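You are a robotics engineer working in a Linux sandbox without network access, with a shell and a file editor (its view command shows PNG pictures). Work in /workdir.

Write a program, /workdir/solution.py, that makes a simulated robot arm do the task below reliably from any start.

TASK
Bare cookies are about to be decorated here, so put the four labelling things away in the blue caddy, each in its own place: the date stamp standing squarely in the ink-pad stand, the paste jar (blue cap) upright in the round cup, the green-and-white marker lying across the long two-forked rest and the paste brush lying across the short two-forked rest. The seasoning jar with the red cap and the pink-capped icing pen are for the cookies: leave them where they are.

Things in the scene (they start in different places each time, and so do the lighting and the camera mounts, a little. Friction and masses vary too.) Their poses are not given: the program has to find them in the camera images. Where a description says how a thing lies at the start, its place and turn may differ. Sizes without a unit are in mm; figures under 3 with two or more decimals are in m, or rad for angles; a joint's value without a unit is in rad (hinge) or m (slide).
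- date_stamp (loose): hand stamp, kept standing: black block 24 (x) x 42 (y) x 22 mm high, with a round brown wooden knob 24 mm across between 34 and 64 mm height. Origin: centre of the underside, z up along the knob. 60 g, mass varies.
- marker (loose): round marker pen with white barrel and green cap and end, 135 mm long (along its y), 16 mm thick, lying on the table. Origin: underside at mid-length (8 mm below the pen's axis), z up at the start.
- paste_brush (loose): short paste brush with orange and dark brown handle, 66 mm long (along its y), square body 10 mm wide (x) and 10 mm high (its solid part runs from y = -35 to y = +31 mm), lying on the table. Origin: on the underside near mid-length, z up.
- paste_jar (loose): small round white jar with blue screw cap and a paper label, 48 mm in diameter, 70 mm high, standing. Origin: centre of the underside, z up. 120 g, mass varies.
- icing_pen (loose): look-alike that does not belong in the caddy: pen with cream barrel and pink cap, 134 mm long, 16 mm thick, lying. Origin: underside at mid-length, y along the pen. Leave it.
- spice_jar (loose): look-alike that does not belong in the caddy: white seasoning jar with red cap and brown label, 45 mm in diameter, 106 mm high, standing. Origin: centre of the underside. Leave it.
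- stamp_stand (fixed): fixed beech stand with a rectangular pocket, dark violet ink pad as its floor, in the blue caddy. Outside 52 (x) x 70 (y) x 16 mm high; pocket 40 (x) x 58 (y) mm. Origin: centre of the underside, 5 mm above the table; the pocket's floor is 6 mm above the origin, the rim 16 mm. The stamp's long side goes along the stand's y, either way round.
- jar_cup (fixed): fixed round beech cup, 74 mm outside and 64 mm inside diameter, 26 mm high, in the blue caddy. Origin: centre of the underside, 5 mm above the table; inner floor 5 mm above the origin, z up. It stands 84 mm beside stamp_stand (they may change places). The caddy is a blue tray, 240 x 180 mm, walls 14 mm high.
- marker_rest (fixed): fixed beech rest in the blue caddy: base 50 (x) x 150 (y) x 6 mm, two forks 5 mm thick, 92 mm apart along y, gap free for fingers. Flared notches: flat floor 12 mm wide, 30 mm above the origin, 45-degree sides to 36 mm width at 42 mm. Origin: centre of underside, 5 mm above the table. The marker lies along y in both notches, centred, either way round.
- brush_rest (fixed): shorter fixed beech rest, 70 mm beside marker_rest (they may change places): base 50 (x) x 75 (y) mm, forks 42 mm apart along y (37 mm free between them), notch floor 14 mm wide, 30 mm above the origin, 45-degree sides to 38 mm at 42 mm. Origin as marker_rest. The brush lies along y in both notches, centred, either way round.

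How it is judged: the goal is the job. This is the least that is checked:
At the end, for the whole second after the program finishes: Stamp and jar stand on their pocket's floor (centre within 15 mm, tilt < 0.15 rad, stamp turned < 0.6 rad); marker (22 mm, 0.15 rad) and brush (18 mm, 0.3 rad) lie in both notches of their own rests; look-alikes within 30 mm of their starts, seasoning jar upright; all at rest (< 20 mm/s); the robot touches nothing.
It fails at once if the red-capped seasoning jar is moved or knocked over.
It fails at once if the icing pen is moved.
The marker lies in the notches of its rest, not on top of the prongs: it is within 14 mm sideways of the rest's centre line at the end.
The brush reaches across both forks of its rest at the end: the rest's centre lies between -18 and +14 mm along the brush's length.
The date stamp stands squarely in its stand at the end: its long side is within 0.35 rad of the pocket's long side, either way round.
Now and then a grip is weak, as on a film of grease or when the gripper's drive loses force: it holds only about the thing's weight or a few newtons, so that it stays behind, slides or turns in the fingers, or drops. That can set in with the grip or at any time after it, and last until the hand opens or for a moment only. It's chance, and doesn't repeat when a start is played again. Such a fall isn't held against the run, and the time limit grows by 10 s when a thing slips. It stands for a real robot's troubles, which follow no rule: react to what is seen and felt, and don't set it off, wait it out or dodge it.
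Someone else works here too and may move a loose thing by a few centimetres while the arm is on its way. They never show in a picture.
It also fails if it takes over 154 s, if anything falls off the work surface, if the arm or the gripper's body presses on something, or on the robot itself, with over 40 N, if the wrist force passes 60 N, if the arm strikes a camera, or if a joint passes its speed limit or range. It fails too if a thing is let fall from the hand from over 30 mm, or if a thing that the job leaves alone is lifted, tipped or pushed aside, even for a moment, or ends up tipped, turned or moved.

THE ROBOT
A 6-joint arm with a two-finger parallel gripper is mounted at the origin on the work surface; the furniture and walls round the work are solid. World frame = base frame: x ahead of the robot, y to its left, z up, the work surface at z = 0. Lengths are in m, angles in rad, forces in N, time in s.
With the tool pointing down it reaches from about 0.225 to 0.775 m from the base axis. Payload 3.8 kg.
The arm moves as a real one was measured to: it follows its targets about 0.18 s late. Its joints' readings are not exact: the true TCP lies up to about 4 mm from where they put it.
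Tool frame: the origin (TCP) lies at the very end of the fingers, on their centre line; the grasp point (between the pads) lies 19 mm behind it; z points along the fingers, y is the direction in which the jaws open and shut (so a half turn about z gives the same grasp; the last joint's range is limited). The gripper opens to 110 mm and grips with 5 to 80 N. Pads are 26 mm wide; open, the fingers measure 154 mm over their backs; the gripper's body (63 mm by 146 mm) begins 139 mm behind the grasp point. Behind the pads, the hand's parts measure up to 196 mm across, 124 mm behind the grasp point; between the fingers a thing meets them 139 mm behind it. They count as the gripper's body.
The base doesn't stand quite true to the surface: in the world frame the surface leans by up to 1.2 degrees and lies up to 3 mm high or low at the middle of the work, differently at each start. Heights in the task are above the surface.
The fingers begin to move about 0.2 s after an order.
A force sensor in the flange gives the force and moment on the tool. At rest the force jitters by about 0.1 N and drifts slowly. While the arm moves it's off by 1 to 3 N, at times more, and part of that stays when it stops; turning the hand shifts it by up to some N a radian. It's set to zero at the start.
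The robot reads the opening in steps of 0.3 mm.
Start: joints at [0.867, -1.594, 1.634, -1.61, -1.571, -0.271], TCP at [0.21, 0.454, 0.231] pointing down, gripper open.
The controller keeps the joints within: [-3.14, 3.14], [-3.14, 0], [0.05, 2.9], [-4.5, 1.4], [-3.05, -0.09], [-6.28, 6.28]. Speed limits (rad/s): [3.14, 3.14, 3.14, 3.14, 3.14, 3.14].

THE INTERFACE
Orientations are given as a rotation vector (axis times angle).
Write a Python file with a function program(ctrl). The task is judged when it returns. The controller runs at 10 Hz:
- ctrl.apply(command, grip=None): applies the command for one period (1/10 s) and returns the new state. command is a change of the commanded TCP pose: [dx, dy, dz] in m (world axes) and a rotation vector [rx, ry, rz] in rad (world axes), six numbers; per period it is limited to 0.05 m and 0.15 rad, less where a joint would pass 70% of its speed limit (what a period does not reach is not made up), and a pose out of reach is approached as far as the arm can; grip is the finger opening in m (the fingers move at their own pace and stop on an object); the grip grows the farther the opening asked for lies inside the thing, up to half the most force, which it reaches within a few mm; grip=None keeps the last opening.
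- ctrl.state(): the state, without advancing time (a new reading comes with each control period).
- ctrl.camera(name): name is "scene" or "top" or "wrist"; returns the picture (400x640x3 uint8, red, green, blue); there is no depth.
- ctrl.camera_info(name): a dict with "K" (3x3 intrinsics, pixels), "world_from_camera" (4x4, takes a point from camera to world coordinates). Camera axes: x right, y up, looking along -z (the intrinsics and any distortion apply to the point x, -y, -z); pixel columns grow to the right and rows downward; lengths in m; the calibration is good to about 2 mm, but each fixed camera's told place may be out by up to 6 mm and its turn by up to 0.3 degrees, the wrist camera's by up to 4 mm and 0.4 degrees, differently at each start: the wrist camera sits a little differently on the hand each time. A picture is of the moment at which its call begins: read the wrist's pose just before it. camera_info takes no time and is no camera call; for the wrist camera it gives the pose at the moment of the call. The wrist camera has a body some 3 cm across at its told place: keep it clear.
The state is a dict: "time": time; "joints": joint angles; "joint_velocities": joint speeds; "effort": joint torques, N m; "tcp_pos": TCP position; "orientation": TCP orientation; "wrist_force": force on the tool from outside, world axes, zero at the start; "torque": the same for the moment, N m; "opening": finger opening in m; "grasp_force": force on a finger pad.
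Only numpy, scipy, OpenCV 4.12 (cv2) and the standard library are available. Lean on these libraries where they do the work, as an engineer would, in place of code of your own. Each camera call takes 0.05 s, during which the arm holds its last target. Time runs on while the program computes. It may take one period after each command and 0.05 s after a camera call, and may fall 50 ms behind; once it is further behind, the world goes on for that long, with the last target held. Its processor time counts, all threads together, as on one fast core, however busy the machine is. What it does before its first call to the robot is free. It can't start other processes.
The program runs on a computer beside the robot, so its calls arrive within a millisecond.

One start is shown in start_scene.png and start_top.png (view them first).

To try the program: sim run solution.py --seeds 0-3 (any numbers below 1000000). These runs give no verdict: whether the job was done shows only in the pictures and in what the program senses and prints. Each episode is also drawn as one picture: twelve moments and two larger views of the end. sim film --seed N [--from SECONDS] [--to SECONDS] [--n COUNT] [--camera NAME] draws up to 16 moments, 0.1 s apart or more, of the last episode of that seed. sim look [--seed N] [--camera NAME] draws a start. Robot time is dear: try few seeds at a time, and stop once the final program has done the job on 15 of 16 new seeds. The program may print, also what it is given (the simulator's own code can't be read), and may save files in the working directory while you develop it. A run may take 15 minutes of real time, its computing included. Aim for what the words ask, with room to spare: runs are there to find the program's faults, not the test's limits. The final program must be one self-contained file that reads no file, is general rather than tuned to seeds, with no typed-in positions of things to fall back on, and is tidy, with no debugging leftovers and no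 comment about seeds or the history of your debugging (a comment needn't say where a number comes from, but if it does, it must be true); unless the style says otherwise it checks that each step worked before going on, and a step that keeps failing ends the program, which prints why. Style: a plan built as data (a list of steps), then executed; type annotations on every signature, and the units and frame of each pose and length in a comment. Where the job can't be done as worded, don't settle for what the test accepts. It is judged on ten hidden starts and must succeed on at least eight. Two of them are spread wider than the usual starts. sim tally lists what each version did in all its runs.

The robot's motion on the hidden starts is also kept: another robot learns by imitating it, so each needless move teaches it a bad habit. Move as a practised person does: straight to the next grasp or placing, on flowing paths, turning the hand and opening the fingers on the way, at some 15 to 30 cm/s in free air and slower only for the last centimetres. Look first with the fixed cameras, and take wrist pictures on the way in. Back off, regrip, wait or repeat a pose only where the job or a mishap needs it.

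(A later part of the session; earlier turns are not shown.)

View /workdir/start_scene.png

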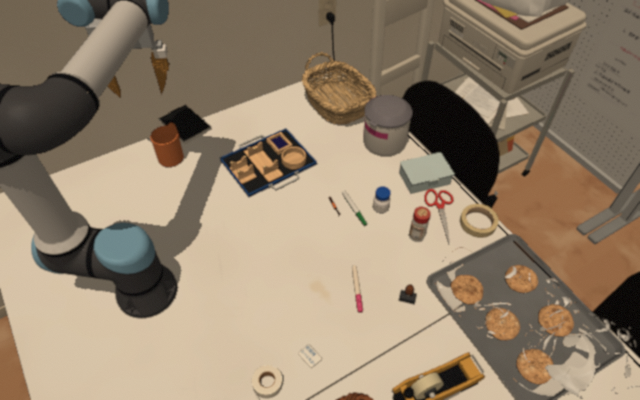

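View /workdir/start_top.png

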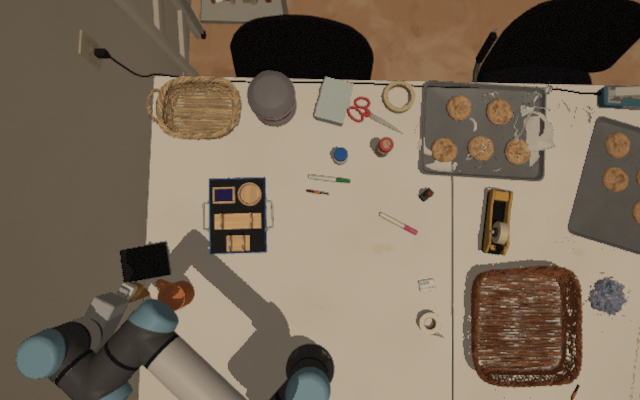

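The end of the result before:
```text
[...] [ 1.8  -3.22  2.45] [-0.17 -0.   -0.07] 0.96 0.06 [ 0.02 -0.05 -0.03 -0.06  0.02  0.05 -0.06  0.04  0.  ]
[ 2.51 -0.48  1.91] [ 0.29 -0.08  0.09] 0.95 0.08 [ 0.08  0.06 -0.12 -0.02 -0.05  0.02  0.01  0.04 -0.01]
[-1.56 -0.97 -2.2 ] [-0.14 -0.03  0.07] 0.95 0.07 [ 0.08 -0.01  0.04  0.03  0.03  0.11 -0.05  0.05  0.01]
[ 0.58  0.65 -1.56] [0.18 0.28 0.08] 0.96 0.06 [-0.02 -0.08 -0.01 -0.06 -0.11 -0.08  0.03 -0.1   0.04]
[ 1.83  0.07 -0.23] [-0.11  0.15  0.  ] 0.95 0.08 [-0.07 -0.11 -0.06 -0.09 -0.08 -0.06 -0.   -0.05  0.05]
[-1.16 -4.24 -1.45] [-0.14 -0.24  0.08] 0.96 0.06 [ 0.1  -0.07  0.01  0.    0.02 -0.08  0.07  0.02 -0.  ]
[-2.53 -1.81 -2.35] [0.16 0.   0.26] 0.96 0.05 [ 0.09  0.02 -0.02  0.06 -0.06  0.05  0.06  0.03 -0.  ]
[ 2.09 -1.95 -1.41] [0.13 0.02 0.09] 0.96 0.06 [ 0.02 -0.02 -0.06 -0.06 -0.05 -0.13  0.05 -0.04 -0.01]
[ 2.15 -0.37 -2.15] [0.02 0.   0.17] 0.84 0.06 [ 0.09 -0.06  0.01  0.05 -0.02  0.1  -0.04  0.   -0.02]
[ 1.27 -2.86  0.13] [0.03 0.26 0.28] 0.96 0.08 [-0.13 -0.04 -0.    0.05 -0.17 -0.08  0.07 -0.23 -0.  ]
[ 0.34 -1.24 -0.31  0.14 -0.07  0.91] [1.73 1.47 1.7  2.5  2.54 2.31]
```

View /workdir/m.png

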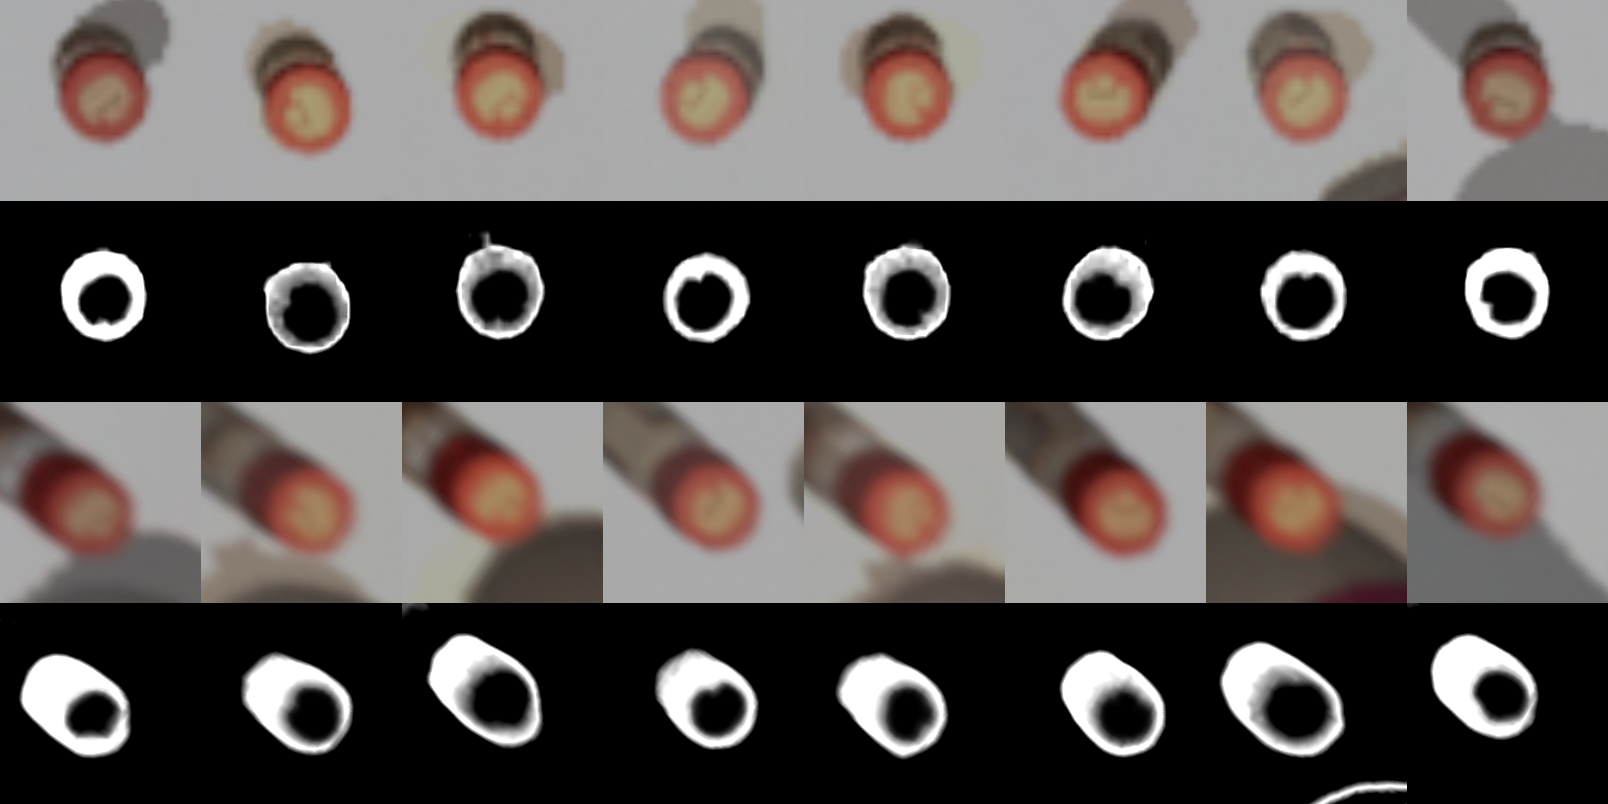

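```bash
cd /workdir; cat > solution.py <<'E'
"""Put the paste jar, date stamp, marker and paste brush away in the blue caddy.

The fixed cameras find everything roughly. The wrist camera, whose mount is calibrated on the
fingers that it sees, corrects each grasp and each placing on the way in. The job is the list of
steps PLAN, which `execute` runs; a step that goes wrong puts recovery steps at the list's head.

Units are m, rad, N and s, except in the tables of shapes, which say mm.
Frames, all with z up:
  world  the robot's base frame.
  model  origin under the middle of a thing, x along its length.
  caddy  origin under the middle of the tray, x along its length towards the cup and the stand.
  hand   origin at the TCP, x towards the wrist camera, y the way the jaws move.
A pose is [x, y, z, yaw]. A hand pose is [x, y, z, yaw, pitch] in the world frame; the pitch is
about the jaws' axis, zero with the fingers pointing down.
"""
from __future__ import annotations

from collections import Counter
from dataclasses import dataclass, replace
from typing import Any, Callable, Protocol

import cv2
import numpy as np
from scipy.optimize import least_squares
from scipy.spatial.transform import Rotation

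Array = np.ndarray
Colour = Callable[[Array], Array]  # white-balanced RGB (..., 3) -> one number for each pixel

MM = 1e-3                              # m
PERIOD = 0.1                           # s between commands
WORK_MIDDLE = np.array([0.5, 0, 0])    # m, world: the middle of the arm's reach ahead of it
WORK_REACH = 0.55                      # m to either side of it in which things are sought
ARM_REACH = (0.2, 0.82)                # m from the base axis
CRUISE_SPEED = 0.28                    # m/s
TURN_SPEED = 1.1                       # rad/s
ACCELERATION = 0.7                     # m/s^2
SIDE_MARGIN = 0.012                    # m kept beside obstacles
TOP_MARGIN = 0.022                     # m kept above obstacles
TOUCH_FORCE = 7.0                      # N upwards that ends a descent
BUMP_FORCE = 20.0                      # N in any direction that ends any move
MAX_MISHAPS = 5                        # with one thing, after which the program gives up


# ------------------------------------------------------------------------------------ geometry

def wrap(angle: Any, period: float = 2 * np.pi) -> Any:
    """The equivalent angle nearest to zero (rad)."""
    return (angle + period / 2) % period - period / 2


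def transform(pose: Array, points: Array) -> Array:
    """Points (N, 3; m) given in the frame of each pose (..., 4), in its parent frame (..., N, 3)."""
    x, y, z, yaw = (pose[..., i, None] for i in range(4))
    cos, sin = np.cos(yaw), np.sin(yaw)
    a, b, c = points.T
    return np.stack([x + cos * a - sin * b, y + sin * a + cos * b, z + c], axis=-1)


def compose(parent: Array, child: Any) -> Array:
    """A pose given in the frame `parent`, in the frame that `parent` is given in."""
    return np.append(transform(parent, np.array([child[:3]]))[0], parent[3] + child[3])


def invert(pose: Array) -> Array:
    """The pose of the parent frame in the frame `pose`."""
    return compose(np.array([0, 0, 0, -pose[3]]), np.append(-pose[:3], 0))


def matrix(position: Array, rotation: Rotation) -> Array:
    """The 4x4 form of a position (m) and a rotation."""
    result = np.eye(4)
    result[:3, :3], result[:3, 3] = rotation.as_matrix(), position
    return result


def hand_rotation(hand: Array) -> Rotation:
    """The orientation of a hand pose in the world frame."""
    return Rotation.from_euler("ZY", hand[3:])


def grid(xs: Any, ys: Any, z: float) -> Array:
    """Points (m) at every combination of xs and ys, at height z (all mm)."""
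    return np.array([(x, y, z) for x in xs for y in ys], float) * MM


def ring(x: float, y: float, z: float, radius: float, count: int = 12) -> Array:
    """Points (m) on a level circle (all mm)."""
    turn = np.linspace(0, 2 * np.pi, count, endpoint=False)
    return np.c_[x + radius * np.cos(turn), y + radius * np.sin(turn), np.full(count, z)] * MM


def columns(points: Array, radius: float) -> Array:
    """Upright cylinders [x, y, z, radius] (m) that end at `points` (m), of one radius (mm)."""
    return np.c_[points, np.full(len(points), radius * MM)]


# -------------------------------------------------------------------------------------- colour
# Pictures are divided by the colour of the work surface, which so becomes (1, 1, 1).

R, G, B = range(3)


def ramp(value: Array, zero: float, one: float) -> Array:
    """0 where the value is `zero`, 1 where it is `one`, and level beyond both."""
    return np.clip((value - zero) / (one - zero), 0, 1)


def excess(rgb: Array, high: int, low: int) -> Array:
    """How far one channel exceeds another, nearly regardless of shade."""
    return (rgb[..., high] - rgb[..., low]) / (rgb[..., high] + rgb[..., low] + 0.15)


def lightness(rgb: Array) -> Array:
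    return (rgb[..., R] + rgb[..., G] + rgb[..., B]) / 3


# Colour classes, from 0 to 1, find things.

def blue(rgb: Array) -> Array:
    return ramp(excess(rgb, B, R), 0.12, 0.26) * ramp(excess(rgb, G, R), 0.02, 0.08)


def violet(rgb: Array) -> Array:
    return ramp(excess(rgb, B, G), 0.05, 0.14) * ramp(excess(rgb, G, R), 0.08, 0.03)


def green(rgb: Array) -> Array:
    return ramp(excess(rgb, G, R), 0.03, 0.1) * ramp(excess(rgb, G, B), 0.01, 0.06)


def red(rgb: Array) -> Array:
    return ramp(excess(rgb, R, G), 0.1, 0.2) * ramp(np.abs(excess(rgb, G, B)), 0.22, 0.13)


def pink(rgb: Array) -> Array:
    return ramp(excess(rgb, R, G), 0.08, 0.18) * ramp(excess(rgb, B, G), 0.02, 0.07)


def orange(rgb: Array) -> Array:
    return ramp(excess(rgb, R, B), 0.1, 0.25) * ramp(excess(rgb, R, G), 0.06, 0.15)


def brown(rgb: Array) -> Array:
    return ramp(excess(rgb, R, G), 0.03, 0.1) * dark(rgb)


def warm(rgb: Array) -> Array:
    """Beech, tan or red."""
    return ramp(excess(rgb, R, B), 0.05, 0.13) * ramp(rgb[..., R], 0.35, 0.5)


def dark(rgb: Array) -> Array:
    return ramp(lightness(rgb), 0.78, 0.5)


def bare(rgb: Array) -> Array:
    """The work surface, lit or in shadow."""
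    return ramp(lightness(rgb), 0.38, 0.62) * ramp(np.abs(excess(rgb, R, B)), 0.2, 0.1)


def other_than(colour: Colour) -> Colour:
    return lambda rgb: 1 - colour(rgb)


# Contrasts measure things. Most are linear in the colour, so that blur does not shift an edge.

def warmth(rgb: Array) -> Array:
    return rgb[..., R] - rgb[..., B]


def coolness(rgb: Array) -> Array:
    return rgb[..., B] - rgb[..., R]


def greenness(rgb: Array) -> Array:
    return rgb[..., G] - (rgb[..., R] + rgb[..., B]) / 2


def dimness(rgb: Array) -> Array:
    return -rgb[..., B]


def blackness(rgb: Array) -> Array:
    """Logarithmic, so that the edge of a black thing outweighs the edge of its shadow."""
    return -0.3 * np.log(np.clip(rgb[..., B], 0.05, 0.8))


# -------------------------------------------------------------------------------------- shapes

@dataclass(frozen=True, eq=False)
class Patch:
    """Points that should show one colour."""
    colour: Colour
    points: Array       # (N, 3), m, model frame
    floor: float = 0.0  # the share of the score that is left when they do not


@dataclass(frozen=True, eq=False)
class Edge:
    """Upright strips of an outline, across which `contrast` falls from inside to outside."""
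    contrast: Colour
    top: Array      # (N, 3), m, model frame
    depth: float    # m from the strips' tops down to their feet
    outward: Array  # (N, 3), unit vectors, model frame


@dataclass(frozen=True, eq=False)
class Model:
    """How something looks and how much room it takes."""
    patches: tuple[Patch, ...]  # the first is the most telling: a search starts from it
    edges: tuple[Edge, ...]
    bulk: Array                 # columns [x, y, top, radius], m, model frame
    period: float = 2 * np.pi   # rad of yaw after which it looks the same; 0 if it is round
    pale_body: Array | None = None  # (N, 3), m: a line along a body that only its shading shows


def line_edge(contrast: Colour, start: Any, end: Any, z: float, depth: float = 0,
              count: int = 8) -> Edge:
    """A straight edge from (x, y) to (x, y), with the inside on its left (all mm)."""
    along = np.subtract(end, start) / np.hypot(*np.subtract(end, start))
    top = np.c_[np.linspace(start, end, count), np.full(count, z)] * MM
    return Edge(contrast, top, depth * MM, np.tile([along[1], -along[0], 0], (count, 1)))


def box_edges(contrast: Colour, x: float, y: float, size_x: float, size_y: float,
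              z: float, depth: float) -> tuple[Edge, ...]:
    """The sides of a box centred on x, y with its top at z (all mm), corners left out."""
    corners = np.array([(-1, -1), (1, -1), (1, 1), (-1, 1)]) * (size_x / 2, size_y / 2) + (x, y)
    return tuple(line_edge(contrast, 0.87 * a + 0.13 * b, 0.13 * a + 0.87 * b, z, depth)
                 for a, b in zip(corners, np.roll(corners, -1, axis=0)))


def round_edge(contrast: Colour, x: float, y: float, z: float, radius: float, depth: float) -> Edge:
    """The side of an upright cylinder with its top at z (all mm)."""
    return Edge(contrast, ring(x, y, z, radius, 32), depth * MM, ring(0, 0, 0, 1 / MM, 32))


# The figures of the models are in mm, in the model frame.

PEN_BULK = columns(grid(np.linspace(-60, 60, 9), [0], 16), 9)
PEN_BARREL = grid(np.linspace(-55, 15, 15), [0], 8)

JAR_MODEL = Model(
    (Patch(blue, np.r_[ring(0, 0, 70, 6, 3), ring(0, 0, 70, 16)]),
     Patch(other_than(blue), ring(0, 0, 65, 33))),
    (round_edge(coolness, 0, 0, 70, 20.5, 8),),
    columns(grid([0], [0], 70), 24), period=0)

STAMP_MODEL = Model(
    (Patch(brown, np.r_[grid([0], [0], 56), ring(0, 0, 54, 5, 5)]),
     Patch(dark, grid([-17, -10, 10, 17], [-8], 20)),
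     Patch(dark, grid([-17, -10, 10, 17], [8], 20)),
     Patch(other_than(brown), np.r_[grid([-24, 24], [-9, 9], 22), grid([0], [-24, 24], 40)]),
     Patch(bare, np.r_[grid([-15, 0, 15], [-21, 21], 11), grid([-31, 31], [-8, 8], 11)], 0.5)),
    (*box_edges(blackness, 0, 0, 42, 24, 21, 20), round_edge(warmth, 0, 0, 54, 11.5, 8)),
    np.r_[columns(grid([0], [0], 64), 12), columns(grid([-11, 11], [0], 22), 15)], period=np.pi)

MARKER_MODEL = Model(
    (Patch(green, grid(np.linspace(26.5, 63, 7), [-3, 3], 9)),
     Patch(other_than(green), np.r_[grid([30, 45, 60], [-14, 14], 8), grid([12, 77], [-3, 3], 8)])),
    (line_edge(greenness, (25, -7.7), (63, -6), 8, count=12),
     line_edge(greenness, (63, 6), (25, 7.7), 8, count=12),
     line_edge(greenness, (67.5, -3), (67.5, 3), 12, 8),
     line_edge(greenness, (22, 3), (22, -3), 15.5)),
    PEN_BULK, pale_body=PEN_BARREL)

BRUSH_MODEL = Model(
    (Patch(orange, grid(np.linspace(-9, 3, 4), [-1, 1], 6)),
     Patch(dark, grid(np.linspace(12, 28, 5), [-1, 1], 6)),
     Patch(other_than(orange), np.r_[grid([16, 26, -22], [0], 6), grid([-8, 2], [-11, 11], 5)]),
     Patch(dark, grid([-22, -28, -34], [0], 5), 0.7),
     Patch(bare, grid([-28, -15, -3, 10, 25], [-10], 3), 0.5),
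     Patch(bare, grid([-28, -15, -3, 10, 25], [10], 3), 0.5)),
    (line_edge(blackness, (-11, -4.4), (29, -4.4), 5, count=12),
     line_edge(blackness, (29, 4.4), (-11, 4.4), 5, count=12),
     line_edge(dimness, (33, -1.5), (33, 1.5), 7, 4, count=6),
     line_edge(warmth, (7.4, -2), (7.4, 2), 9, count=6),
     line_edge(warmth, (-12.5, 2), (-12.5, -2), 9, count=6),
     line_edge(dimness, (-39.5, 1), (-39.5, -1), 6, 2, count=3)),
    columns(grid(np.linspace(-28, 28, 6), [0], 10), 7))

SPICE_JAR_MODEL = Model(
    (Patch(warm, np.r_[ring(0, 0, 104, 6, 3), ring(0, 0, 104, 15)]),
     Patch(red, ring(0, 0, 104, 18)),
     Patch(other_than(red), ring(0, 0, 106, 5, 4), 0.3),
     Patch(other_than(warm), ring(0, 0, 95, 38))),
    (), columns(grid([0], [0], 106), 30), period=0)

ICING_PEN_MODEL = Model(
    (Patch(pink, grid(np.linspace(28, 62, 7), [-3, 3], 9)),
     Patch(other_than(pink), np.r_[grid([30, 45, 60], [-14, 14], 8), grid([10, 78], [-3, 3], 8)])),
    (), PEN_BULK, pale_body=PEN_BARREL)


@dataclass(frozen=True, eq=False)
class Layout:
    """One arrangement of the fixtures in the caddy."""
    model: Model
    slots: dict[str, Array]  # the pose of each thing when it is put away, caddy frame


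def make_layout(stand_y: float, long_x: float, short_x: float) -> Layout:
    """The caddy with the stand at `stand_y` and the rests at `long_x`, `short_x` (mm, caddy frame)."""
    end_x, cup_y, across = 68, -stand_y, np.array([-16, 0, 16])
    model = Model(
        (Patch(violet, grid(end_x + 0.7 * across, stand_y + 1.2 * across, 11)),
         Patch(warm, ring(end_x, cup_y, 20, 26)),
         Patch(warm, grid(long_x + across, [-66, -20, 20, 66], 11)),
         Patch(warm, grid(short_x + across, [-30, 0, 30], 11)),
         Patch(other_than(warm), grid(short_x + across, [-70, -55, 55, 70], 5)),
         Patch(dark, grid([20, 105], [-70, -20, 20, 70], 5))),
        (*box_edges(warmth, end_x, stand_y, 52, 70, 21, 16),
         round_edge(warmth, end_x, cup_y, 31, 37, 26),
         *box_edges(warmth, long_x, 0, 50, 150, 11, 6),
         *box_edges(warmth, short_x, 0, 50, 75, 11, 6)),
        np.r_[columns(grid(np.linspace(-100, 100, 6), np.linspace(-88, 88, 6), 21), 26),
              columns(grid([end_x], [cup_y], 31), 37),
              columns(grid(long_x + across, [-46, 46], 47), 9),
              columns(grid(short_x + across, [-21, 21], 47), 9)])
    places = {"paste jar": (end_x, cup_y, 10), "date stamp": (end_x, stand_y, 11),
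              "marker": (long_x, 0, 35), "paste brush": (short_x, 0, 35)}
    return Layout(model, {name: np.append(np.multiply(at, MM), np.pi / 2) for name, at in places.items()})


LAYOUTS = [make_layout(stand_y, *rests) for stand_y in (-42, 42) for rests in ((-87, -17), (-17, -87))]


@dataclass(frozen=True, eq=False)
class Thing:
    """A thing to put away."""
    name: str
    model: Model
    width: float        # m between the jaws
    grip_height: float  # m from its underside up to the TCP when it is held
    tolerance: tuple[float, float, float]  # m along, m across and rad that it may be off its slot


JAR = Thing("paste jar", JAR_MODEL, 0.048, 0.030, (0.010, 0.010, np.pi))
STAMP = Thing("date stamp", STAMP_MODEL, 0.024, 0.015, (0.009, 0.009, 0.2))
MARKER = Thing("marker", MARKER_MODEL, 0.016, 0.003, (0.012, 0.007, 0.1))
BRUSH = Thing("paste brush", BRUSH_MODEL, 0.010, 0.0025, (0.009, 0.007, 0.2))
THINGS = (JAR, STAMP, MARKER, BRUSH)
LOOK_ALIKES = {"seasoning jar": SPICE_JAR_MODEL, "icing pen": ICING_PEN_MODEL}


def hand_edges(opening: float) -> tuple[Edge, ...]:
    """The outline of the hand as the wrist camera sees it at an opening (m), in the hand frame."""
    lines = [((22.4, -15, 158), (22.4, 35, 158), (1, 0, 0))]  # mm: start, end, outward
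    for side in (-1, 1):
        y = side * (opening / MM / 2 + 0.35)
        lines += [((-10, y, 0), (10, y, 0), (0, -side, 0)),
                  ((-12.8, y, 4), (-12.8, y, 45), (-1, 0, 0)),
                  ((-12.9, y, 60), (-12.9, y, 105), (-1, 0, 0)),
                  ((13, y + side * 3.9, 4), (13, y + side * 16.75, 28), (1, 0, 0))]
    return tuple(Edge(dimness, np.linspace(start, end, 8) * MM, 0, np.tile(outward, (8, 1)))
                 for start, end, outward in lines)


def hand_blinds(opening: float) -> list[Array]:
    """Corners (m, hand frame) of the convex parts of the hand that block the wrist camera's view."""
    sections = ((-1, 0), (42, 26), (100, 48), (110, 90), (157, 90))  # mm: height, thickness
    fingers = [np.concatenate([grid([-14.5, 14.5], side * (opening / MM / 2 + np.array([-0.5, thick])), z)
                               for z, thick in sections]) for side in (-1, 1)]
    return [*fingers, grid([-30, 23], [-100, 100], 158)]


def hand_bulk(opening: float) -> Array:
    """The fingers at an opening (m) as columns [x, y, underside, radius] (m, hand frame)."""
    steps = ((0, 0), (20, 12), (55, 25))  # mm: height above the TCP, distance outside the pad
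    return np.concatenate([columns(grid([0], [0], 0), 14)] + [
        columns(grid([0], np.array([-1, 1]) * (opening / MM / 2 + out), z), 14) for z, out in steps])


# -------------------------------------------------------------------------------------- vision

@dataclass(frozen=True, eq=False)
class Shot:
    """One picture and the camera that took it."""
    rgb: Array     # white-balanced; NaN where the view is blocked
    K: Array       # intrinsics, pixels
    camera: Array  # 4x4 pose of the camera (m) in the frame that is measured in

    def pixels(self, points: Array) -> Array:
        """Where points (..., 3; m) show in the picture (..., 2; pixels)."""
        local = (points - self.camera[:3, 3]) @ self.camera[:3, :3]
        return local[..., :2] / local[..., 2:] * (-self.K[0, 0], self.K[1, 1]) + self.K[:2, 2]

    def colours(self, pixels: Array) -> Array:
        """The colours (..., 3) at pixels (..., N, 2); NaN where nothing is seen."""
        where = pixels.reshape(-1, pixels.shape[-2], 2).astype(np.float32)
        seen = cv2.remap(self.rgb, where, None, cv2.INTER_LINEAR, borderValue=(np.nan,) * 3)
        return seen.reshape(*pixels.shape[:-1], 3)

    def plan_view(self, centre: Array, reach: float, cell: float) -> tuple[Array, Array]:
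        """A level square grid of points about `centre` (all m), and the colours seen at them."""
        steps = np.arange(-reach, reach + cell / 2, cell)
        points = centre[:3] + np.stack(np.meshgrid(steps, steps, 0, indexing="ij"), -1)[:, :, 0]
        return points, self.colours(self.pixels(points))

    def without(self, solids: list[Array]) -> Shot:
        """The shot with convex solids, given by their corners (m), blanked out."""
        rgb = self.rgb.copy()
        for corners in solids:
            cv2.fillConvexPoly(rgb, cv2.convexHull(self.pixels(corners).round().astype(np.int32)),
                               (np.nan,) * 3)
        return replace(self, rgb=rgb)

    def moved(self, motion: Array) -> Shot:
        """The shot with its camera's pose multiplied from the left by `motion` (4x4, m)."""
        return replace(self, camera=motion @ self.camera)


@dataclass(frozen=True, eq=False)
class Estimate:
    """A pose and how well it is known."""
    pose: Array        # m and rad
    covariance: Array  # 4x4, in the same units

    def loosened(self, level: float, height: float, turn: float) -> Estimate:
        """The same pose with further doubt added, as standard deviations (m, m, rad)."""
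        return Estimate(self.pose, self.covariance + np.diag([level, level, height, turn]) ** 2)


def roughly(pose: Array, level: float = 0.008, height: float = 0.005, turn: float = 0.2) -> Estimate:
    """A pose known to the given standard deviations (m, m, rad)."""
    return Estimate(pose, np.zeros((4, 4))).loosened(level, height, turn)


def white_balance(picture: Array) -> Array:
    """The picture divided by the colour of the work surface, its commonest bright colour."""
    few = picture[::8, ::8].reshape(-1, 3)
    ranked = few[np.argsort(few.min(axis=1))]
    white = np.median(ranked[int(0.75 * len(ranked)):int(0.95 * len(ranked))], axis=0)
    return cv2.transform(picture.astype(np.float32), np.diag(1 / np.maximum(white, 1)))


def score(shot: Shot, model: Model, poses: Array) -> Array:
    """How well the picture's colours agree with the model at each pose (..., 4), from 0 to 1."""
    total = np.ones(poses.shape[:-1])
    for patch in model.patches:
        match = patch.colour(shot.colours(shot.pixels(transform(poses, patch.points))))
        seen = np.isfinite(match).sum(axis=-1)
        if_unseen = 0.0 if patch is model.patches[0] else 0.8
        mean = np.where(seen > len(patch.points) / 4,
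                        np.nansum(match, axis=-1) / np.maximum(seen, 1), if_unseen)
        total *= patch.floor + (1 - patch.floor) * mean
    return total


def search(shot: Shot, model: Model, centre: Array, reach: float) -> list[tuple[float, Array]]:
    """Likely (score, pose) pairs, best first, within `reach` (m) of `centre` (m) and at its height."""
    cell = 3 * MM
    anchor = model.patches[0].points.mean(axis=0)
    points, rgb = shot.plan_view(centre[:3] + (0, 0, anchor[2]), reach + np.hypot(*anchor[:2]), cell)
    match = np.nan_to_num(model.patches[0].colour(rgb))
    size = np.linalg.norm(model.patches[0].points.std(axis=0)) / cell
    spots = cv2.GaussianBlur(match, (0, 0), size) - cv2.blur(match, (int(7 * size) | 1,) * 2)
    radius = np.hypot(points[..., 0], points[..., 1])
    peaks = ((spots == cv2.dilate(spots, np.ones((5, 5)))) & (spots > 0.04)
             & (radius > ARM_REACH[0]) & (radius < ARM_REACH[1]))
    if not peaks.any():
        return []
    promise = spots * (0.05 + cv2.blur(np.nan_to_num(bare(rgb)), (21, 21)) ** 2)
    seeds = points[peaks][np.argsort(-promise[peaks])[:30]]

    def about_anchor(tries: Array) -> Array:
        return np.concatenate([transform(tries, -anchor[None])[..., 0, :], tries[..., 3:]], axis=-1)

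    def best_of(tries: Array) -> tuple[Array, Array]:
        scores = score(shot, model, about_anchor(tries))
        rows = np.argsort(-scores.max(axis=1))[:4]
        return tries[rows, scores[rows].argmax(axis=1)], scores[rows].max(axis=1)

    turns = np.arange(0, max(model.period, 0.1), np.pi / 18)[:, None] * (0, 0, 0, 1)
    best, scores = best_of(np.pad(seeds, ((0, 0), (0, 1)))[:, None] + turns)
    nudges = np.array([(x, y, 0, yaw) for x in (0, -1, 1) for y in (0, -1, 1) for yaw in (0, -1, 1)])
    for step in (1.5, 1.0, 0.5):
        best, scores = best_of(best[:, None] + nudges * step * (cell, cell, 0, 0.1 * bool(model.period)))
    return [(float(value), face(shot, model, pose))
            for value, pose in zip(scores, about_anchor(best)) if value > 0.08]


def face(shot: Shot, model: Model, pose: Array) -> Array:
    """Turn the pose about its cap so that a pale body lies where shading runs all along it."""
    if model.pale_body is None:
        return pose
    cap = np.append(model.patches[0].points.mean(axis=0), 0)
    swings = np.array([0, -0.06, 0.06, np.pi, np.pi - 0.06, np.pi + 0.06])
    poses = np.array([compose(compose(pose, cap + (0, 0, 0, swing)), -cap) for swing in swings])
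    half = 2 * model.bulk[:, 3].max() / MM
    points = (model.pale_body[:, None] + grid([0], np.linspace(-half, half, 19), 0)).reshape(-1, 3)
    shade = lightness(shot.colours(shot.pixels(transform(poses, points)))).reshape(len(poses), -1, 19)
    slopes = np.median(np.nan_to_num(np.diff(np.log(shade + 0.05))), axis=1)
    return poses[0 if np.abs(slopes).sum(axis=1).argmax() < 3 else 3]


@dataclass(frozen=True, eq=False)
class Crossings:
    """Where a model's edges were found in a picture."""
    points: Array   # (N, 3), m, model frame
    pixels: Array   # (N, 2), where each was found
    normals: Array  # (N, 2), unit vectors across the edge in the picture
    weights: Array  # (N,), 1 / pixels; 0 where no edge was found
    in_view: Array  # (N,), whether the place could be seen at all

    def misfit(self, shot: Shot, pose: Array) -> Array:
        """Signed distances (pixels) from the model's edges at `pose` to those found."""
        return ((shot.pixels(transform(pose, self.points)) - self.pixels) * self.normals).sum(axis=1)

    def residuals(self, shot: Shot, pose: Array, knee: float) -> Array:
        """Weighted misfits, flattened beyond `knee` (pixels) so that stray edges count little."""
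        misfit = self.misfit(shot, pose) / knee
        return self.weights * knee * np.sign(misfit) * np.sqrt(np.log1p(misfit ** 2))

    def agreement(self, shot: Shot, pose: Array) -> float:
        """The share of the edges in view that lie where the model at `pose` puts them."""
        fitting = (np.abs(self.misfit(shot, pose)) < 1.5) & (self.weights > 0)
        return float(fitting.sum() / max(self.in_view.sum(), 1))


def find_edges(shot: Shot, edges: tuple[Edge, ...], pose: Array, span: float) -> Crossings:
    """Look `span` pixels to either side of each edge for the steepest fall of its contrast."""
    top = np.concatenate([edge.top for edge in edges])
    foot = np.concatenate([edge.top - (0, 0, edge.depth) for edge in edges])
    outward = np.concatenate([edge.outward for edge in edges])
    along = np.concatenate([np.gradient(edge.top, axis=0) for edge in edges])
    at_top, at_foot, beyond, ahead = shot.pixels(np.stack(
        [transform(pose, points) for points in (top, foot, top + MM * outward, top + 0.01 * along)]))
    normals = (ahead - at_top)[:, ::-1] * (1, -1)
    normals *= np.sign((normals * (beyond - at_top)).sum(axis=1, keepdims=True))
    normals /= np.linalg.norm(normals, axis=1, keepdims=True) + 1e-12
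    foot_shows = ((at_foot - at_top) * normals).sum(axis=1, keepdims=True) > 0
    start = np.where(foot_shows, at_foot, at_top)

    steps = np.arange(-round(span) - 2, round(span) + 3)
    rgb = shot.colours(start[:, None] + steps[:, None] * normals[:, None])
    counts = np.array([len(edge.top) for edge in edges])
    profile = np.concatenate([edge.contrast(part)
                              for edge, part in zip(edges, np.split(rgb, np.cumsum(counts)[:-1]))])
    fall = profile[:, :-2] - profile[:, 2:]
    in_view = np.isfinite(fall[:, round(span):round(span) + 3]).all(axis=1)
    index = 1 + np.nan_to_num(fall[:, 1:-1] * np.exp(-0.5 * (steps[2:-2] / span) ** 2)).argmax(axis=1)
    before, peak, after = (fall[np.arange(len(fall)), index + shift] for shift in (-1, 0, 1))
    found = in_view & (peak > 0.03) & (peak >= before) & (peak >= after)
    offset = steps[1:-1][index] + 0.5 * (before - after) / np.minimum(before - 2 * peak + after, -1e-6)
    weights = np.repeat(4 / np.sqrt(np.minimum(counts, 8)), counts)
    return Crossings(np.where(foot_shows, foot, top), start + np.where(found, offset, 0)[:, None] * normals,
                     normals, weights * found, in_view)


@dataclass(frozen=True, eq=False)
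class Fit:
    """The outcome of fitting a model's edges to a picture."""
    estimate: Estimate
    in_view: float    # the share of the edges that could be seen
    agreement: float  # the share of those that fit


def fit(shot: Shot, model: Model, prior: Estimate) -> Fit:
    """Refine `prior` so that the model's edges lie on those in the picture."""
    whiten = np.linalg.inv(np.linalg.cholesky(prior.covariance))
    doubt = np.clip(2 * np.sqrt(prior.covariance[0, 0]), 0.004, 0.012)  # m
    widest = max(3, doubt * shot.K[0, 0] / np.linalg.norm(shot.camera[:3, 3] - prior.pose[:3]))
    pose = prior.pose
    for span in (widest, max(3, widest / 2.5), 2):
        found = find_edges(shot, model.edges, pose, span)
        solved = least_squares(
            lambda p: np.r_[found.residuals(shot, p, span / 3), whiten @ (p - prior.pose)],
            pose, x_scale=(MM, MM, MM, 0.02), method="lm", ftol=1e-3, max_nfev=50)
        pose = solved.x
    return Fit(Estimate(pose, np.linalg.inv(solved.jac.T @ solved.jac)),
               float(found.in_view.mean()), found.agreement(shot, pose))


def observe(shot: Shot, model: Model, prior: Estimate, reach: float) -> Estimate | None:
    """Measure a thing where it is expected, or else within `reach` (m) of there."""
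    def confirmed(start: Estimate) -> Estimate | None:
        result = fit(shot, model, start)
        good = (result.in_view > 0.65 and result.agreement > 0.6
                and score(shot, model, result.estimate.pose) > 0.1)
        return result.estimate if good else None

    seen = confirmed(prior)
    if seen is None:
        for _, pose in search(shot, model, prior.pose, reach)[:2]:
            seen = seen or confirmed(roughly(pose, 0.003, max(np.sqrt(prior.covariance[2, 2]), 0.002)))
    return seen


def locate(top: Shot, scene: Shot, model: Model) -> tuple[float, Array] | None:
    """The best (score, world pose) on the work surface in the top view, as the scene view bears out."""
    ranked = []
    for value, pose in search(top, model, WORK_MIDDLE, WORK_REACH)[:3]:
        second = search(scene, model, pose, 0.025)
        ranked.append((value * (0.4 + 0.6 * (second[0][0] if second else 0)), pose))
    if not ranked:
        return None
    value, pose = max(ranked, key=lambda pair: pair[0])
    return value, fit(top, model, roughly(pose, 0.005, MM)).estimate.pose if model.edges else pose


def find_clutter(top: Shot) -> Array:
    """Points (N, 2; m, world) covered by anything bulky, whatever its height."""
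    points, rgb = top.plan_view(WORK_MIDDLE, WORK_REACH, 0.01)
    covered = (lightness(rgb) < 0.75).astype(np.uint8)
    disc = cv2.getStructuringElement(cv2.MORPH_ELLIPSE, (9, 9))
    return points[cv2.morphologyEx(covered, cv2.MORPH_OPEN, disc) > 0][:, :2]


def calibrate_mount(shot: Shot, opening: float) -> Array | None:
    """The wrist camera's true pose (4x4, m, hand frame) from a shot measured in the hand frame."""
    doubt = np.array([0.002] * 3 + [0.0035] * 3)  # m and rad
    edges, origin, error = hand_edges(opening), np.zeros(4), np.zeros(6)

    def corrected(by: Array) -> Shot:
        return replace(shot, camera=shot.camera @ matrix(by[:3], Rotation.from_rotvec(by[3:])))

    for span in (16, 8, 3, 2):
        found = find_edges(corrected(error), edges, origin, span)
        error = least_squares(lambda e: np.r_[found.residuals(corrected(e), origin, span / 3), e / doubt],
                              error, x_scale=doubt, method="lm", ftol=1e-4).x
    return corrected(error).camera if found.agreement(corrected(error), origin) > 0.6 else None


# -------------------------------------------------------------------------------------- routes

def lowest_clear(hands: Array, bulk: Array, obstacles: Array) -> Array:
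    """The lowest TCP height (m, world) at each hand pose at which `bulk` passes over the obstacles.

    `bulk` is columns by their undersides in the hand frame, `obstacles` by their tops in the world.
    """
    centres = transform(hands, bulk[:, :3])[..., None, :2]
    gaps = np.linalg.norm(centres - obstacles[:, :2], axis=-1) - bulk[:, 3:] - obstacles[:, 3]
    tops = np.where(gaps < SIDE_MARGIN, obstacles[:, 2], 0.005)
    return (tops - bulk[:, 2:3]).max(axis=(-1, -2)) + TOP_MARGIN


def arch(start: Array, goal: Array, heights: Array, sweep: float) -> tuple[Array, float, float]:
    """Hand poses up from `start`, across and down to `goal`, with rounded corners.

    `heights` (m, world) are the top of the straight rise, the two corners and the top of the
    straight descent; `sweep` (m) is how far the corners may reach along the way across. Also
    gives the lengths (m) of the straight rise and descent.
    """
    rise, first, second, descent = np.c_[[start[:2], start[:2], goal[:2], goal[:2]], heights]
    cut = (second - first) * min(0.5, sweep / (np.linalg.norm(second - first) + 1e-9))
    t = np.linspace(0, 1, 30)[:, None]
    corners = [(1 - t) ** 2 * a + 2 * t * (1 - t) * b + t ** 2 * c
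               for a, b, c in ((rise, first, first + cut), (second - cut, second, descent))]
    knots = np.concatenate([[start[:3]], *corners, [goal[:3]]])
    along = np.r_[0, np.cumsum(np.linalg.norm(np.diff(knots, axis=0), axis=1))]
    even = np.linspace(0, along[-1], int(along[-1] / 0.004) + 5)
    share = ramp(even, along[1], along[-2] + 1e-6)[:, None]
    angles = start[3:] + (goal[3:] - start[3:]) * share ** 2 * (3 - 2 * share)
    path = np.c_[np.transpose([np.interp(even, along, axis) for axis in knots.T]), angles]
    return path, along[1], along[-1] - along[-2]


@dataclass(frozen=True, eq=False)
class Route:
    """A timed path of the hand."""
    hands: Array    # (N, 5) hand poses
    times: Array    # (N,), s
    left: Array     # (N,), m of path still ahead
    rise: float     # m at its start that go straight up
    descent: float  # m at its end that go straight down


def timed(hands: Array, rise: float, descent: float, creep: float) -> Route:
    """Time a path within the limits of speed and acceleration, slowing to `creep` (m/s) at its end."""
    moves = np.diff(hands, axis=0)
    lengths = np.linalg.norm(moves[:, :3], axis=1) + 1e-9
    left = np.r_[np.cumsum(lengths[::-1])[::-1], 0]
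    bend = np.linalg.norm(np.diff(moves[:, :3] / lengths[:, None], axis=0), axis=1) / lengths[1:]
    turn = np.linalg.norm(moves[1:, 3:], axis=1) / lengths[1:]
    speed = np.minimum(CRUISE_SPEED, creep + 2 * left + 25 * left ** 2)
    speed[1:-1] = np.min([speed[1:-1], np.sqrt(1.5 * ACCELERATION / (bend + 1e-9)),
                          TURN_SPEED / (turn + 1e-9)], axis=0)
    speed[[0, -1]] = 0.01
    speed = np.sqrt((speed ** 2 + 2 * ACCELERATION * np.abs(left[:, None] - left)).min(axis=1))
    return Route(hands, np.r_[0, np.cumsum(2 * lengths / (speed[:-1] + speed[1:]))], left, rise, descent)


def plan_route(start: Array, goal: Array, bulk: Array, obstacles: Array) -> Route:
    """The lowest and roundest arch between two hand poses that keeps `bulk` off the obstacles."""
    floor = lowest_clear(np.linspace(start, goal, 40), bulk, obstacles)
    rise, descent = max(start[2], floor[0]), max(goal[2], floor[-1])
    bow = min(0.045, 0.2 * np.linalg.norm(goal[:2] - start[:2]) + 0.01)
    for extra, sweep in ((0, 0.16), (0.015, 0.16), (0.015, 0.09), (0.03, 0.09), (0.03, 0.04), (0.05, 0.01)):
        cruise = floor.max() + extra
        heights = [rise, max(cruise, start[2], floor[0] + bow), max(cruise, descent + bow), descent]
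        hands, up, down = arch(start, goal, np.array(heights), sweep)
        if is_clear(hands, up, down, bulk, obstacles):
            break
    return timed(hands, up, down, 0.02)


def is_clear(hands: Array, rise: float, descent: float, bulk: Array, obstacles: Array) -> bool:
    """Whether a path keeps clear between its straight rise and descent (m long)."""
    along = np.r_[0, np.cumsum(np.linalg.norm(np.diff(hands[:, :3], axis=0), axis=1))]
    free = hands[(along > rise) & (along < along[-1] - descent)][::3]
    return bool((free[:, 2] > lowest_clear(free, bulk, obstacles) - 0.008).all())


# ------------------------------------------------------------------------------------- the arm

class Arm:
    """The controller, with the commanded hand pose kept track of."""

    def __init__(self, ctrl: Any) -> None:
        self.ctrl = ctrl
        self.state: dict[str, Any] = ctrl.state()
        self.target = np.r_[self.state["tcp_pos"], self._rotation().as_euler("ZYX")[:2]]  # hand pose
        self.stride = np.zeros(5)  # the target's last change
        self.mount: Array | None = None  # 4x4 pose of the wrist camera (m), hand frame

    def _rotation(self) -> Rotation:
        return Rotation.from_rotvec(self.state["orientation"]) * Rotation.from_rotvec([0, np.pi, 0])

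    @property
    def frame(self) -> Array:
        """The measured hand frame (4x4, m) in the world."""
        return matrix(self.state["tcp_pos"], self._rotation())

    @property
    def pose(self) -> Array:
        """The measured hand pose."""
        return np.r_[self.state["tcp_pos"],
                     self.target[3:] + wrap(self._rotation().as_euler("ZYX")[:2] - self.target[3:])]

    @property
    def opening(self) -> float:
        """The measured opening (m)."""
        return float(self.state["opening"])

    def step(self, hand: Array, grip: float | None = None) -> None:
        """Command a hand pose, as far as one period allows, and an opening (m)."""
        move = hand - self.target
        move /= max(1, np.linalg.norm(move[:3]) / 0.045, np.linalg.norm(move[3:]) / 0.14)
        turn = hand_rotation(self.target + move) * hand_rotation(self.target).inv()
        self.state = self.ctrl.apply([*move[:3], *turn.as_rotvec()], grip)
        self.target, self.stride = self.target + move, move

    def hold(self, periods: int, grip: float | None = None) -> None:
        """Keep the commanded pose."""
        for _ in range(periods):
            self.step(self.target, grip)

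    def brake(self) -> None:
        """Come to a smooth stop without going any lower."""
        stride = np.where(np.arange(5) == 2, np.maximum(self.stride, 0), self.stride)
        for share in (0.6, 0.25, 0):
            self.step(self.target + share * stride)

    def fixed_shot(self, name: str) -> Shot:
        """A picture by one of the cameras, measured in the world frame as the robot is told it."""
        info = self.ctrl.camera_info(name)
        return Shot(white_balance(self.ctrl.camera(name)), info["K"], info["world_from_camera"])

    def hand_shot(self) -> tuple[Shot, Array]:
        """A wrist picture measured in the hand frame, and that frame (4x4, m) in the world."""
        self.state = self.ctrl.state()
        frame = self.frame
        shot = replace(self.fixed_shot("wrist"), camera=self.mount)
        return shot.without(hand_blinds(self.opening)), frame

    def wrist_shot(self) -> Shot:
        """A wrist picture measured in the world frame."""
        shot, frame = self.hand_shot()
        return shot.moved(frame)


class Flight:
    """The following of one route, whose end may be shifted on the way."""

    def __init__(self, arm: Arm, route: Route) -> None:
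        self.arm, self.route = arm, route
        self.goal = route.hands[-1]   # hand pose
        self.shift = np.zeros(5)      # of the commanded pose from the route
        self.clock, self.pace = 0.0, 1.0  # s along the route, and how fast that runs
        self.periods = 0
        self.calm = np.array(arm.state["wrist_force"])  # N, world: the reading without contact
        self.touched = False

    @property
    def left(self) -> float:
        """The length (m) of the route still to be commanded."""
        return float(np.interp(self.clock, self.route.times, self.route.left))

    @property
    def risen(self) -> bool:
        return self.route.left[0] - self.left >= self.route.rise

    @property
    def descending(self) -> bool:
        return self.left <= self.route.descent

    @property
    def done(self) -> bool:
        return self.touched or (self.left == 0 and np.allclose(self.arm.target, self.goal, atol=5e-4))

    @property
    def picture_due(self) -> bool:
        return self.risen and 0.003 < self.left < 0.27 and self.periods % 3 == 0

    def stays_clear(self, bulk: Array, obstacles: Array) -> bool:
        """Whether the rest of the route is still clear when it is shifted to end at the goal."""
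        ahead = self.route.hands[self.route.left <= self.left] + self.goal - self.route.hands[-1]
        return is_clear(ahead, 0, self.route.descent + 0.005, bulk, obstacles)

    def advance(self, grip: float | None = None) -> None:
        """Move on by one period, more slowly if a shift must be made up before the descent."""
        lack = self.goal - self.route.hands[-1] - self.shift
        periods_needed = max(np.linalg.norm(lack[:2]) / 0.012, abs(lack[3]) / 0.07)
        self.shift = self.shift + lack * min(0.6, 1 / max(periods_needed, 1e-9))
        entry = np.interp(-self.route.descent, -self.route.left, self.route.times)
        pace = 1.0
        if periods_needed > 0.5:
            pace = np.clip((entry - self.clock) / PERIOD / (periods_needed + 1), 0, 1)
        self.pace = min(pace, self.pace + 0.35)
        self.clock += self.pace * PERIOD
        on_route = np.array([np.interp(self.clock, self.route.times, axis) for axis in self.route.hands.T])
        self.arm.step(on_route + self.shift, grip)
        self.periods += 1
        self.feel()

    def feel(self) -> None:
        """Stop pressing if the hand has met something."""
        push = self.arm.state["wrist_force"] - self.calm
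        if self.risen and (np.linalg.norm(push) > BUMP_FORCE or (self.descending and push[2] > TOUCH_FORCE)):
            self.touched = True
            self.arm.step(self.arm.pose + (0, 0, min(push[2], 30) / 5000, 0, 0))  # 5000 N/m of give
        elif not self.descending:
            self.calm = self.calm + 0.5 * push

    def settle(self) -> None:
        """Wait for the arm, which lags, to get to the end, and keep feeling for contact."""
        for _ in range(6):
            if self.touched or np.linalg.norm(self.arm.pose[:3] - self.arm.target[:3]) < 0.003:
                return
            self.arm.hold(1)
            self.feel()
        self.arm.target = self.arm.pose
        self.arm.step(self.goal)
        self.arm.hold(2)


# --------------------------------------------------------------------------------------- steps

class Failure(Exception):
    """The job cannot go on."""


class Mishap(Exception):
    """Something went wrong with a thing that fetching it anew may put right."""

    def __init__(self, thing: Thing, what: str) -> None:
        super().__init__(f"the {thing.name} {what}")
        self.thing = thing


class Job:
    """What is known about the scene. All poses are in the world frame, but for `held`."""

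    def __init__(self, arm: Arm) -> None:
        self.arm = arm
        self.layout = LAYOUTS[0]
        self.caddy = roughly(np.zeros(4))
        self.poses: dict[Thing, Estimate] = {}
        self.look_alikes: dict[Model, Array] = {}
        self.clutter = np.empty((0, 2))  # m
        self.held = np.zeros(4)          # pose of the thing in the fingers, hand frame
        self.held_opening = 0.0          # m, as read when it was gripped

    def slot(self, thing: Thing) -> Array:
        """The pose of a thing when it is put away."""
        return compose(self.caddy.pose, self.layout.slots[thing.name])

    def is_put_away(self, thing: Thing, pose: Array) -> bool:
        """Whether a pose of the thing is as good as its slot."""
        x, y, z, yaw = compose(invert(self.slot(thing)), pose)
        return bool((np.abs([x, y, wrap(yaw, np.pi)]) < thing.tolerance).all() and abs(z) < 0.008)

    def obstacles(self, without: Thing | None = None) -> Array:
        """Everything known to stand on the surface, as columns [x, y, top, radius] (m)."""
        standing = [(self.layout.model, self.caddy.pose), *self.look_alikes.items(),
                    *((thing.model, seen.pose) for thing, seen in self.poses.items() if thing is not without)]
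        return np.concatenate([np.c_[transform(pose, model.bulk[:, :3]), model.bulk[:, 3]]
                               for model, pose in standing])

    def hand_at(self, thing: Thing, pose: Array, held: Array, near_yaw: float) -> Array:
        """The hand pose that has a thing at `pose` in the fingers as `held`, turned least from `near_yaw`."""
        yaw = near_yaw + (wrap(pose[3] - held[3] - near_yaw, np.pi) if thing.model.period else 0)
        return np.append(compose(np.append(pose[:3], yaw + held[3]), invert(held)), 0)

    def best_yaw(self, thing: Thing, pose: Array, opening: float) -> float:
        """The hand's yaw (rad, world) for a thing at `pose`: little turning, and room for the fingers."""
        now = self.arm.target[3]
        if thing.model.period:
            yaw = now + wrap(pose[3] - now, np.pi)
            return yaw - np.pi * np.sign(yaw) * (abs(yaw) > 4.5)
        turns = np.linspace(-np.pi / 2, np.pi / 2, 25)
        hands = np.append(pose[:3], now) + turns[:, None] * (0, 0, 0, 1)
        backs = transform(hands, grid([0], np.array([-1, 1]) * (opening / MM / 2 + 30), 0))[..., None, :2]
        obstacles = self.obstacles(without=thing)
        tall = obstacles[obstacles[:, 2] > pose[2] + thing.grip_height + 0.015]
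        near = np.r_[tall[:, [0, 1, 3]], np.pad(self.clutter, ((0, 0), (0, 1)))]
        gaps = (np.linalg.norm(backs - near[:, :2], axis=-1) - near[:, 2]).min(axis=(1, 2), initial=1)
        return now + turns[np.argmin(np.abs(turns) + 100 * np.maximum(0.05 - gaps, 0))]

    def track_caddy(self, shot: Shot) -> bool:
        """Update the caddy's pose from a wrist picture, if it shows enough of it."""
        result = fit(shot, self.layout.model, self.caddy.loosened(0.0015, 0.0005, 0.005))
        good = result.in_view > 0.3 and result.agreement > 0.55
        if good:
            self.caddy = result.estimate
        return good


class Step(Protocol):
    def run(self, job: Job) -> None:
        """Do the step and check it; raise Mishap or Failure if it did not work."""


@dataclass(frozen=True)
class Survey:
    """Find everything with the fixed cameras, and calibrate the wrist camera on the fingers."""

    def run(self, job: Job) -> None:
        arm = job.arm
        top, scene, wrist = (arm.fixed_shot(name) for name in ("top", "scene", "wrist"))
        told = wrist.moved(np.linalg.inv(arm.frame))
        arm.mount = calibrate_mount(told, arm.opening)
        if arm.mount is None:
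            raise Failure("the wrist camera does not show the fingers")

        def required(name: str, model: Model) -> Array:
            found = locate(top, scene, model)
            if found is None:
                raise Failure(f"the {name} is nowhere to be seen")
            return found[1]

        job.layout = max(LAYOUTS, key=lambda layout: max(
            (value for value, _ in search(top, layout.model, WORK_MIDDLE, WORK_REACH)), default=0))
        job.caddy = roughly(required("caddy", job.layout.model), turn=0.03)
        job.poses = {thing: roughly(required(thing.name, thing.model)) for thing in THINGS}
        job.look_alikes = {model: required(name, model) for name, model in LOOK_ALIKES.items()}
        clutter = find_clutter(top)
        in_caddy = np.abs(transform(invert(job.caddy.pose), np.pad(clutter, ((0, 0), (0, 1))))[:, :2])
        job.clutter = clutter[(in_caddy > (0.14, 0.12)).any(axis=1)]


@dataclass(frozen=True)
class Pick:
    """Fly to a thing, correcting the aim by wrist pictures, and grip it."""
    thing: Thing

    def run(self, job: Job) -> None:
        arm, thing = job.arm, self.thing
        opening = thing.width + 0.024
        bulk = hand_bulk(opening)
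        held = np.array([0, 0, -thing.grip_height, 0])
        pose = job.poses[thing].pose
        goal = job.hand_at(thing, pose, held, job.best_yaw(thing, pose, opening))
        flight = Flight(arm, plan_route(arm.target, goal, bulk, job.obstacles()))
        seen = None
        while not flight.done:
            flight.advance(opening if flight.risen else None)
            if flight.picture_due:
                seen = observe(arm.wrist_shot(), thing.model, job.poses[thing].loosened(0.0015, 0.0003, 0.02), 0.09)
                if seen is not None:
                    job.poses[thing] = seen
                    goal = job.hand_at(thing, seen.pose, held, flight.goal[3])
                    jump = np.linalg.norm(goal[:2] - flight.goal[:2])
                    flight.goal = goal
                    if jump > 0.008 and (flight.descending or not flight.stays_clear(bulk, job.obstacles())):
                        arm.brake()
                        flight = Flight(arm, plan_route(arm.target, goal, bulk, job.obstacles()))
                elif flight.descending and flight.left > 0.012:
                    raise Mishap(thing, "is not where it was")
        flight.settle()
        if flight.touched and arm.pose[2] > flight.goal[2] + 0.008:
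            raise Mishap(thing, "could not be reached: the fingers met something")
        for _ in range(10):
            arm.hold(1, 0.0)
            if arm.state["grasp_force"] > 5 and arm.opening < opening - 0.01:
                break
        job.held_opening = arm.opening
        if not max(0.002, thing.width - 0.014) < arm.opening < thing.width + 0.005:
            raise Mishap(thing, "was not gripped")
        x, _, z, yaw = compose(invert(arm.pose), job.poses[thing].pose)
        job.held = np.array([x, 0, z, np.pi * round(yaw / np.pi) if thing.model.period else 0])


@dataclass(frozen=True)
class Place:
    """Carry the held thing to its slot, correcting the aim by wrist pictures, and let it go."""
    thing: Thing

    def run(self, job: Job) -> None:
        arm, thing = job.arm, self.thing
        opening = thing.width + 0.018
        job.caddy = job.caddy.loosened(0.003, 0.001, 0.005)
        obstacles = job.obstacles(without=thing)
        goal = job.hand_at(thing, job.slot(thing), job.held, job.best_yaw(thing, job.slot(thing), opening))
        flight = Flight(arm, plan_route(arm.target, goal, self.bulk(job), obstacles))
        sighted = False
        while not flight.done:
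            flight.advance()
            if arm.opening < 0.5 * job.held_opening:
                job.poses[thing] = roughly(np.append(arm.pose[:2], [0, 0]))
                raise Mishap(thing, "slipped out of the fingers")
            if flight.picture_due:
                shot, frame = arm.hand_shot()
                self.track_held(job, shot)
                sighted |= job.track_caddy(shot.without([self.corners(job)]).moved(frame))
                flight.goal = job.hand_at(thing, job.slot(thing), job.held, flight.goal[3])
        flight.settle()
        job.poses[thing] = roughly(compose(arm.pose, job.held), 0.003, 0.003, 0.05)
        for _ in range(10):
            arm.hold(1, opening)
            if arm.opening > opening - 0.004:
                break
        result = fit(arm.wrist_shot(), thing.model, job.poses[thing])
        if result.agreement < 0.5 or not job.is_put_away(thing, result.estimate.pose):
            raise Mishap(thing, "is not lying in its place")

    def bulk(self, job: Job) -> Array:
        """The fingers and the held thing as columns [x, y, underside, radius] (m, hand frame)."""
        own = self.thing.model.bulk
        return np.r_[hand_bulk(self.thing.width), np.c_[transform(job.held, own[:, :3] * (1, 1, 0)), own[:, 3]]]

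    def corners(self, job: Job) -> Array:
        """The corners (m, hand frame) of a box round the held thing."""
        own = self.thing.model.bulk / MM
        length, width = (own[:, 0] + own[:, 3]).max(), self.thing.width / MM / 2
        return transform(job.held, np.concatenate(
            [grid([-length, length], [-width, width], z) for z in (0, own[:, 2].max())]))

    def track_held(self, job: Job, shot: Shot) -> None:
        """Notice if the thing has slid in the fingers."""


@dataclass(frozen=True)
class Withdraw:
    """Lift the hand clear."""

    def run(self, job: Job) -> None:
        arm = job.arm
        flight = Flight(arm, timed(np.linspace(arm.target, arm.target + (0, 0, 0.09, 0, 0), 20), 0.09, 0, 0.2))
        while not flight.done:
            flight.advance()
        flight.settle()
        arm.wrist_shot()


PLAN: list[Step] = [
    Survey(),
    Pick(JAR), Place(JAR),
    Pick(STAMP), Place(STAMP),
    Pick(MARKER), Place(MARKER),
    Pick(BRUSH), Place(BRUSH),
    Withdraw(),
]


def execute(plan: list[Step], job: Job) -> None:
    """Run the steps in order."""
    for step in plan:
        try:
            step.run(job)
        except Mishap as mishap:
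            print(mishap)


def program(ctrl: Any) -> None:
    cv2.setNumThreads(1)
    try:
        execute(PLAN, Job(Arm(ctrl)))
    except Failure as failure:
        print(f"Stopped: {failure}.")
E
cat > dev/t3.py <<'E'
import sys; sys.path.insert(0,'/workdir')
from solution import *
import util,time,pickle
from util import load,save
np.set_printoptions(precision=1,suppress=True,linewidth=200)
class C:
    def __init__(s,d): s.d=d
    def state(s): return s.d['state']
    def camera(s,n): return s.d[n]
    def camera_info(s,n): return s.d[n+'_info']
cv2.setNumThreads(1)
if __name__=='__main__':
  for k in range(20):
    d=load(k); j=Job(Arm(C(d))); t=time.process_time(); Survey().run(j); t=time.process_time()-t
    top,scene=j.arm.fixed_shot('top'),j.arm.fixed_shot('scene')
    print(k,'%.2f'%t,LAYOUTS.index(j.layout),j.caddy.pose*1e3,[('%.2f'%locate(top,scene,m)[0],p[:2]*1e3) for m,p in j.look_alikes.items()],['%.2f'%v for v,_ in search(top,SPICE_JAR_MODEL,WORK_MIDDLE,.55)],'jar yaw %.2f'%j.best_yaw(JAR,j.poses[JAR].pose,.072))
  d=load(0); j=Job(Arm(C(d))); Survey().run(j)
  log,pics=pickle.load(open('../data/probe1.pkl','rb'))
  M=dict(caddy=(j.layout.model,j.caddy),stamp=(STAMP_MODEL,j.poses[STAMP]),jar=(JAR_MODEL,j.poses[JAR]),marker=(MARKER_MODEL,j.poses[MARKER]),brush=(BRUSH_MODEL,j.poses[BRUSH]))
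  for k,(tag,s,i,im) in enumerate(pics):
    n=tag.split('_')[0]
    if n not in M or 'lift' in tag or 'grip' in tag: continue
    j.arm.ctrl=C(dict(state=s,wrist=im,wrist_info=i)); t=time.process_time(); sh=j.arm.wrist_shot()
    m,e=M[n]; o=observe(sh,m,e,.09); t=time.process_time()-t
    if o is None: print(k,tag,'none %.0fms'%(t*1e3)); continue
    r=fit(sh,m,replace(e,pose=o.pose))
    print(k,tag,s['tcp_pos']*1e3,o.pose*1e3,np.sqrt(np.diag(o.covariance))*1e3,'%.2f %.2f %.2f %.0fms'%(r.in_view,r.agreement,score(sh,m,o.pose),t*1e3))
    if k==21: save('../m.png',np.clip(np.where(np.isnan(sh.rgb),im*.7+(60,0,60),im),0,255).astype(np.uint8))
E
cd dev; python3 t3.py
```

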